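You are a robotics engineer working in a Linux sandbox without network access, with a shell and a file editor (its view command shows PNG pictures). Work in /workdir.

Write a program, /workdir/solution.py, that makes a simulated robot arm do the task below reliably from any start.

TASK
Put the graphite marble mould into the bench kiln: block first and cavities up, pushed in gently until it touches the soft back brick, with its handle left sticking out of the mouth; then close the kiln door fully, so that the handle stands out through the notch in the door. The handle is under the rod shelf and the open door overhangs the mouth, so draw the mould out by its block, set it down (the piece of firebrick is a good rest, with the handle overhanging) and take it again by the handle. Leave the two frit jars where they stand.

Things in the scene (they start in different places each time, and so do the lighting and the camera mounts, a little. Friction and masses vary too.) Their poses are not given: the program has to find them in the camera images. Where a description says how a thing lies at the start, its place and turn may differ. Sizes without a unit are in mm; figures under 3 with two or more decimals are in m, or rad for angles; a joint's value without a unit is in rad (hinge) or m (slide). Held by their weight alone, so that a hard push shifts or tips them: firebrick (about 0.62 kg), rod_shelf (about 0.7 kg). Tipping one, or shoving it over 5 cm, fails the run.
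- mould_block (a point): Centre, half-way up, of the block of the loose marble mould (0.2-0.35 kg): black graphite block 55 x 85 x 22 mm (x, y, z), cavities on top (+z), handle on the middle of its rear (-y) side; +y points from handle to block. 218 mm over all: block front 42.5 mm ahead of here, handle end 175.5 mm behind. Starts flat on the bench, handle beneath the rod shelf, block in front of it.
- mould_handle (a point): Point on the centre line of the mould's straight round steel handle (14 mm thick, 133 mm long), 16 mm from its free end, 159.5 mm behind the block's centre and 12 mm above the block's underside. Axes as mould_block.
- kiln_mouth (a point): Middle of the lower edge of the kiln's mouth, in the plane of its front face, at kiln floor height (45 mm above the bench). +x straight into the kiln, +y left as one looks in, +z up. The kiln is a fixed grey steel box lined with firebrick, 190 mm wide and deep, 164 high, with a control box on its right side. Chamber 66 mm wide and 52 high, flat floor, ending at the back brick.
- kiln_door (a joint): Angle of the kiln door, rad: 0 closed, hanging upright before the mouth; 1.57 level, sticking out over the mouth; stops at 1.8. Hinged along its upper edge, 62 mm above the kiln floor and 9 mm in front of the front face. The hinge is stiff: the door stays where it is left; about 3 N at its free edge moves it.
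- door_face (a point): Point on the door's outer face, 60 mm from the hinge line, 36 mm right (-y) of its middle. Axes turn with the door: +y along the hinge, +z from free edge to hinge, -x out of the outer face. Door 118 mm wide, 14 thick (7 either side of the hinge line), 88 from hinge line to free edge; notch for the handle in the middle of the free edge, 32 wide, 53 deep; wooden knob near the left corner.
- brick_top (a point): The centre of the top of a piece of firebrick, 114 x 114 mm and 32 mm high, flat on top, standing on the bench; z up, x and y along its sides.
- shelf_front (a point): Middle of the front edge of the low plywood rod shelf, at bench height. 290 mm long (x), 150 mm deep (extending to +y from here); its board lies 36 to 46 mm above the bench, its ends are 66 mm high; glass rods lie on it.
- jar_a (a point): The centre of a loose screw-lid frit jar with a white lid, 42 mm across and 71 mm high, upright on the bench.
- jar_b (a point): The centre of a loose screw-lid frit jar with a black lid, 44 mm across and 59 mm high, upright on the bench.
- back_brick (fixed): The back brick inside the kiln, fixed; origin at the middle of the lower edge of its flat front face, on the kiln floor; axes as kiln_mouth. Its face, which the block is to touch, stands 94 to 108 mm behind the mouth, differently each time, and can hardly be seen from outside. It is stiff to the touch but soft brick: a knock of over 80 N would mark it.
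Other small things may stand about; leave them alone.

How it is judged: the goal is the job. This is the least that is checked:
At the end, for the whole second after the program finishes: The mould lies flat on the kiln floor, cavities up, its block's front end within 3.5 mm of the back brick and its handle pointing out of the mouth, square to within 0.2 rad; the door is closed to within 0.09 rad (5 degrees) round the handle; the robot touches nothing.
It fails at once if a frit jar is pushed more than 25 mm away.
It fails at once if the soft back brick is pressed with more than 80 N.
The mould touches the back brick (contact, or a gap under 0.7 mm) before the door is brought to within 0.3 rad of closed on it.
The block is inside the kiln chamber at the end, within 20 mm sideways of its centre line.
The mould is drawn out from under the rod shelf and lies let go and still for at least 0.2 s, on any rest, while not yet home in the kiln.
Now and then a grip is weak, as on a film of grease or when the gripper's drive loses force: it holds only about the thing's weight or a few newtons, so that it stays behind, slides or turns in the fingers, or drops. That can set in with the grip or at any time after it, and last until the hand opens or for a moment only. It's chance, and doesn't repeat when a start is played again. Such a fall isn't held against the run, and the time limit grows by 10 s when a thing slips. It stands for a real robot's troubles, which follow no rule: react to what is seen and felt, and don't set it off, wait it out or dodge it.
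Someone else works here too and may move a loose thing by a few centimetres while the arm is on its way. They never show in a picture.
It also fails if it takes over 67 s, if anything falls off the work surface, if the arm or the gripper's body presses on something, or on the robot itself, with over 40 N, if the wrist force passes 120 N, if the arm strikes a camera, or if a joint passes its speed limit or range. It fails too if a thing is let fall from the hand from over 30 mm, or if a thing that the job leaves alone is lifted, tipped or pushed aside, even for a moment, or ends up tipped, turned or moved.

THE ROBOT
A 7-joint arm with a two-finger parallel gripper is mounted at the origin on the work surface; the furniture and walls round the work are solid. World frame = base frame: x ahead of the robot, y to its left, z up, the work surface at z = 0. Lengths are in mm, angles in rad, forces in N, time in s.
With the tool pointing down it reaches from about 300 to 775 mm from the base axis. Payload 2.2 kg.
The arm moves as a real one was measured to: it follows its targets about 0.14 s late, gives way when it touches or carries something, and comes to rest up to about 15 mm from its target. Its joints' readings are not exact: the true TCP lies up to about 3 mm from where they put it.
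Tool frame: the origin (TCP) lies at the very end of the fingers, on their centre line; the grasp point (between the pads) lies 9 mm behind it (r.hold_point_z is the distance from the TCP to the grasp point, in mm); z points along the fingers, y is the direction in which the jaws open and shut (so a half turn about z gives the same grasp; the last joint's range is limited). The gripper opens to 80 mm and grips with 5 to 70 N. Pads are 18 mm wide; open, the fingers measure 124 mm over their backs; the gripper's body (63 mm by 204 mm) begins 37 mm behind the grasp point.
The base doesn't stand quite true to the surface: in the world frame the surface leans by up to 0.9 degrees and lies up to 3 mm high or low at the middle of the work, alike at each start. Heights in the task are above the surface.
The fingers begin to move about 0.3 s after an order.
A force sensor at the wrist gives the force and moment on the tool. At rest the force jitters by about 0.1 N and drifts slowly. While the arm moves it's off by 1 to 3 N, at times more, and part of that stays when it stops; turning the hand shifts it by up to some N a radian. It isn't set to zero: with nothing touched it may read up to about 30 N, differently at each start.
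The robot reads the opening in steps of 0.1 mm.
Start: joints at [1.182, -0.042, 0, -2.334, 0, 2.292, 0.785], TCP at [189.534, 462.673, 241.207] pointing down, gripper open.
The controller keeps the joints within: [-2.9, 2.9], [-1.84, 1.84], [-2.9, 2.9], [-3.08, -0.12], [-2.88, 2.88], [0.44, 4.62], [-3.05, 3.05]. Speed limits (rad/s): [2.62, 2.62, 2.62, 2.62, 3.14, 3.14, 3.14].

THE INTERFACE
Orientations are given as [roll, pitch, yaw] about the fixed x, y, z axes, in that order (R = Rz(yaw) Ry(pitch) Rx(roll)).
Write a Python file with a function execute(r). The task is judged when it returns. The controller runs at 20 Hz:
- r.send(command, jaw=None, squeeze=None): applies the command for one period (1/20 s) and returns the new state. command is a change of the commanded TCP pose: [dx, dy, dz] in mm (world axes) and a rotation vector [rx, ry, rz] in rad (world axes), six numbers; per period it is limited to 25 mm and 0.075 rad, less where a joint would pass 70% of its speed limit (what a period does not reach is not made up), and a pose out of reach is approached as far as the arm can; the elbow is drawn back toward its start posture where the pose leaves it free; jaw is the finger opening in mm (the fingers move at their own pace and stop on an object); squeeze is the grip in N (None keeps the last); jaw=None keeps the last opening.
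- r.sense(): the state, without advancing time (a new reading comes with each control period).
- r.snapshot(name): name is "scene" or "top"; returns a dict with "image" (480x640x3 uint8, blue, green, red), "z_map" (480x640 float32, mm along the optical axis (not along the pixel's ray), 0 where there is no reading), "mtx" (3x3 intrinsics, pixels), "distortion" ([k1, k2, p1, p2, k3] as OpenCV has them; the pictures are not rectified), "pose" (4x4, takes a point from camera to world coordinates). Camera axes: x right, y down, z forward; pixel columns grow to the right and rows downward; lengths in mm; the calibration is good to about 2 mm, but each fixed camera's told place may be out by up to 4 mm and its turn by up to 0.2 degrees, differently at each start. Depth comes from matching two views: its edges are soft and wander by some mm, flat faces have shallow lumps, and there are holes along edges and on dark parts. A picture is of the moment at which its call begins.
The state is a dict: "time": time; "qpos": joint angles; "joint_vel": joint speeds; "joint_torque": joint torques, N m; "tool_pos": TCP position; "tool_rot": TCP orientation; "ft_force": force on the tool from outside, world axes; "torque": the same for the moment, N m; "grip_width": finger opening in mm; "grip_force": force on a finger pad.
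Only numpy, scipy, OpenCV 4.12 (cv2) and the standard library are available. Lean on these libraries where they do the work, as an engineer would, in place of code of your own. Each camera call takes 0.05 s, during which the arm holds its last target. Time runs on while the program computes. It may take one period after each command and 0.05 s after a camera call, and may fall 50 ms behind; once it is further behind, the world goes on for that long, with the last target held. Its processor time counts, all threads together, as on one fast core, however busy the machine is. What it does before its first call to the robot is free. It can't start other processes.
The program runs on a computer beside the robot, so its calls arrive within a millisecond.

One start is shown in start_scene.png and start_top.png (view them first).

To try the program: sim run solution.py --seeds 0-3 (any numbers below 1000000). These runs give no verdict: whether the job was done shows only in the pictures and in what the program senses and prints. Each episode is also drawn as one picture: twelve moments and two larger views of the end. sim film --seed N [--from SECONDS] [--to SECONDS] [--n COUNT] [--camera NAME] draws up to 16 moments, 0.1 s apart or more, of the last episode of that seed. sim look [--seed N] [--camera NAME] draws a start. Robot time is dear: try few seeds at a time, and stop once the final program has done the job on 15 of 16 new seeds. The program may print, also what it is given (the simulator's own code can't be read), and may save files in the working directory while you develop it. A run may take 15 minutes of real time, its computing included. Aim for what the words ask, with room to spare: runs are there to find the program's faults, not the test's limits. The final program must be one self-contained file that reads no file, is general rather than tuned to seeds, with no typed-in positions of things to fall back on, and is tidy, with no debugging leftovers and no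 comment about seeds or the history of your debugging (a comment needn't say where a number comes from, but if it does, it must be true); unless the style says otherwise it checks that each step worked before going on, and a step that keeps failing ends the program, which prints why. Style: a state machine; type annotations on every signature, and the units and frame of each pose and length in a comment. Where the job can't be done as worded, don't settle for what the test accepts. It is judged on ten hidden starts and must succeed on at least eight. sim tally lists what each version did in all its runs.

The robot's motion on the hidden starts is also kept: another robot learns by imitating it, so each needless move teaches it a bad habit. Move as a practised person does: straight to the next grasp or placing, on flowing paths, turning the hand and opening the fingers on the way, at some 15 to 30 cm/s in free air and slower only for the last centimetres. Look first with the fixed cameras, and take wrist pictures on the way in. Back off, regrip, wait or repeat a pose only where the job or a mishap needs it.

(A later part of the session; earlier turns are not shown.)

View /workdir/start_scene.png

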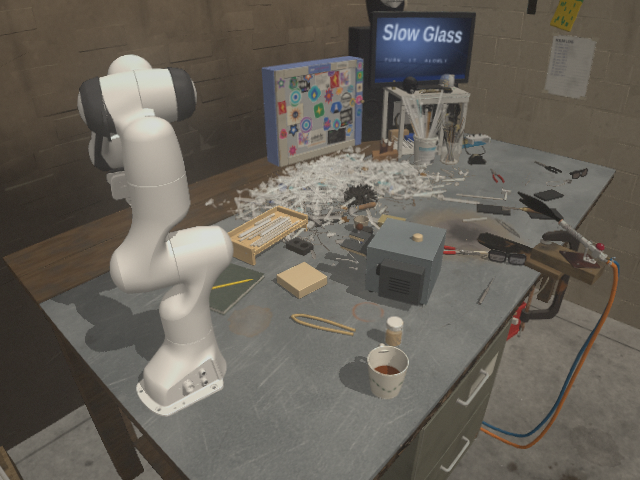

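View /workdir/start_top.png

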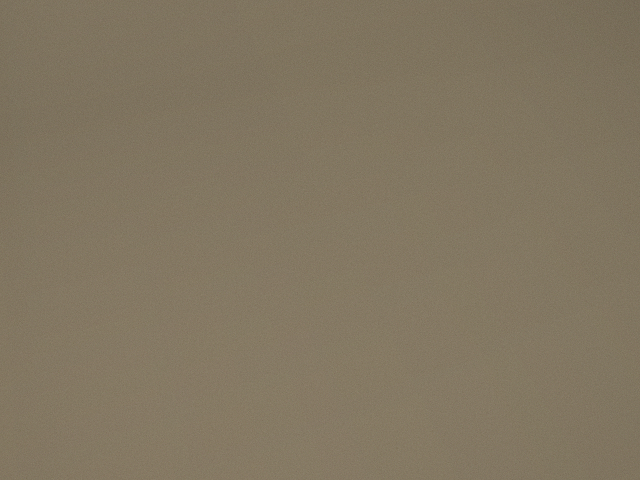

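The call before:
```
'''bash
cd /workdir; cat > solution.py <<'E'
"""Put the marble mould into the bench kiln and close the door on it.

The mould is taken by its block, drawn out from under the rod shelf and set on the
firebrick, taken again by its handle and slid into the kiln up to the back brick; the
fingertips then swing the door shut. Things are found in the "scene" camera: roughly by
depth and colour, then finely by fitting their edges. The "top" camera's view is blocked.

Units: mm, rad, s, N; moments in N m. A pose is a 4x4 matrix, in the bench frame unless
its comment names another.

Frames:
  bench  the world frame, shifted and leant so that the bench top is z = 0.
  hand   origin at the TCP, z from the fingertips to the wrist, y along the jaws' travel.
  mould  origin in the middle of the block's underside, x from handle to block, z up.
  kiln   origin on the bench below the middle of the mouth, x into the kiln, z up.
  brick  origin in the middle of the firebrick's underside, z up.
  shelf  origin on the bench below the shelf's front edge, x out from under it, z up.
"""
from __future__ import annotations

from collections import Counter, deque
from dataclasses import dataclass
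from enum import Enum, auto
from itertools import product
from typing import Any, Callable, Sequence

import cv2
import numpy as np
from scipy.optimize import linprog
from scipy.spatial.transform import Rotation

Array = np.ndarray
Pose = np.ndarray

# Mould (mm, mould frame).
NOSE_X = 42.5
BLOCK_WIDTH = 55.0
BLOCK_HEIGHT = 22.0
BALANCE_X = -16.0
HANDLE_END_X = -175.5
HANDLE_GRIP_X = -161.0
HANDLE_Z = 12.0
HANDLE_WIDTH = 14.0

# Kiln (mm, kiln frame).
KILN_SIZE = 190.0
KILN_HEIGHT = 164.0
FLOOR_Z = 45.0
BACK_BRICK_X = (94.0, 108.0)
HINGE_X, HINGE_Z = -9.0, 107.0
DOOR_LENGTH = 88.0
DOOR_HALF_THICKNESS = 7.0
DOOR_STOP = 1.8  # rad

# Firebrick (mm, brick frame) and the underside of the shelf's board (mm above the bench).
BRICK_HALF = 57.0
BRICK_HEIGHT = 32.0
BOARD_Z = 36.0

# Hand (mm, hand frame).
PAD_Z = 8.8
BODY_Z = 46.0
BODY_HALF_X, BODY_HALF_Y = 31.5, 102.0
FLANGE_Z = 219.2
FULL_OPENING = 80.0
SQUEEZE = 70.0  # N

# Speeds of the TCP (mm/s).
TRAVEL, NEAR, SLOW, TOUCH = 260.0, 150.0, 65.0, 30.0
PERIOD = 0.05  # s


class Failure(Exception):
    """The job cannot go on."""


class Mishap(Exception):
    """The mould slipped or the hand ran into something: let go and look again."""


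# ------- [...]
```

View /workdir/v.png

```text
0 [643.6 -77.9   0.  -82.9] [464.9 107.5   0.   -2.8] [ 525.3  321.8    0.  -103.2] inshelf [59.3 16.6  0.  -4.8] 0.93 0.79 [0.026 0.04  0.022 0.018 0.11  0.011]
1 [ 620.5 -159.3    0.   -61.3] [436.9  -6.6   0.   80.7] [456.9 323.7   0.  -75.2] inshelf [ 48.9 -49.3   0.   -0.4] 0.91 0.79 [0.031 0.043 0.027 0.02  0.119 0.008]
2 [625.8 -83.2   0.  -81. ] [473.9 109.7   0.   76.7] [481.1 319.9   0.  -97. ] inshelf [51.5 -6.   0.   2.1] 0.8 0.8 [0.021 0.041 0.024 0.013 0.119 0.011]
3 [ 590.3 -193.2    0.   -69.6] [423.5   5.6   0.   81.6] [502.7 330.2   0.  -82.7] inshelf [53.1 -2.9  0.   4.4] 0.82 0.85 [0.027 0.06  0.031 0.021 0.139 0.008]
4 [ 670.9 -123.8    0.   -81. ] [485.4  71.1   0.    4.7] [504.  350.5   0.  -81.6] inshelf [ 51.3 -18.7   0.   -2.7] 0.89 0.78 [0.024 0.054 0.029 0.017 0.145 0.013]
5 [ 627.8 -107.5    0.   -76.2] [422.5  48.9   0.  -17.6] [514.6 323.2   0.  -95.8] inshelf [47.9 -2.4  0.   4.9] 0.85 0.85 [0.027 0.054 0.027 0.018 0.146 0.016]
6 [647.  -96.3   0.  -74.2] [437.3  66.8   0.   -2.8] [539.4 298.3   0.  -71.1] inshelf [48.7 -2.8  0.   3.1] 0.9 0.8 [0.027 0.053 0.029 0.016 0.129 0.012]
7 [610.  -92.5   0.  -78.1] [445.6  77.9   0.   20.1] [452.2 312.2   0.  -87.2] inshelf [ 53.9 -57.9   0.    0.3] 0.82 0.85 [0.021 0.042 0.023 0.015 0.109 0.011]
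```

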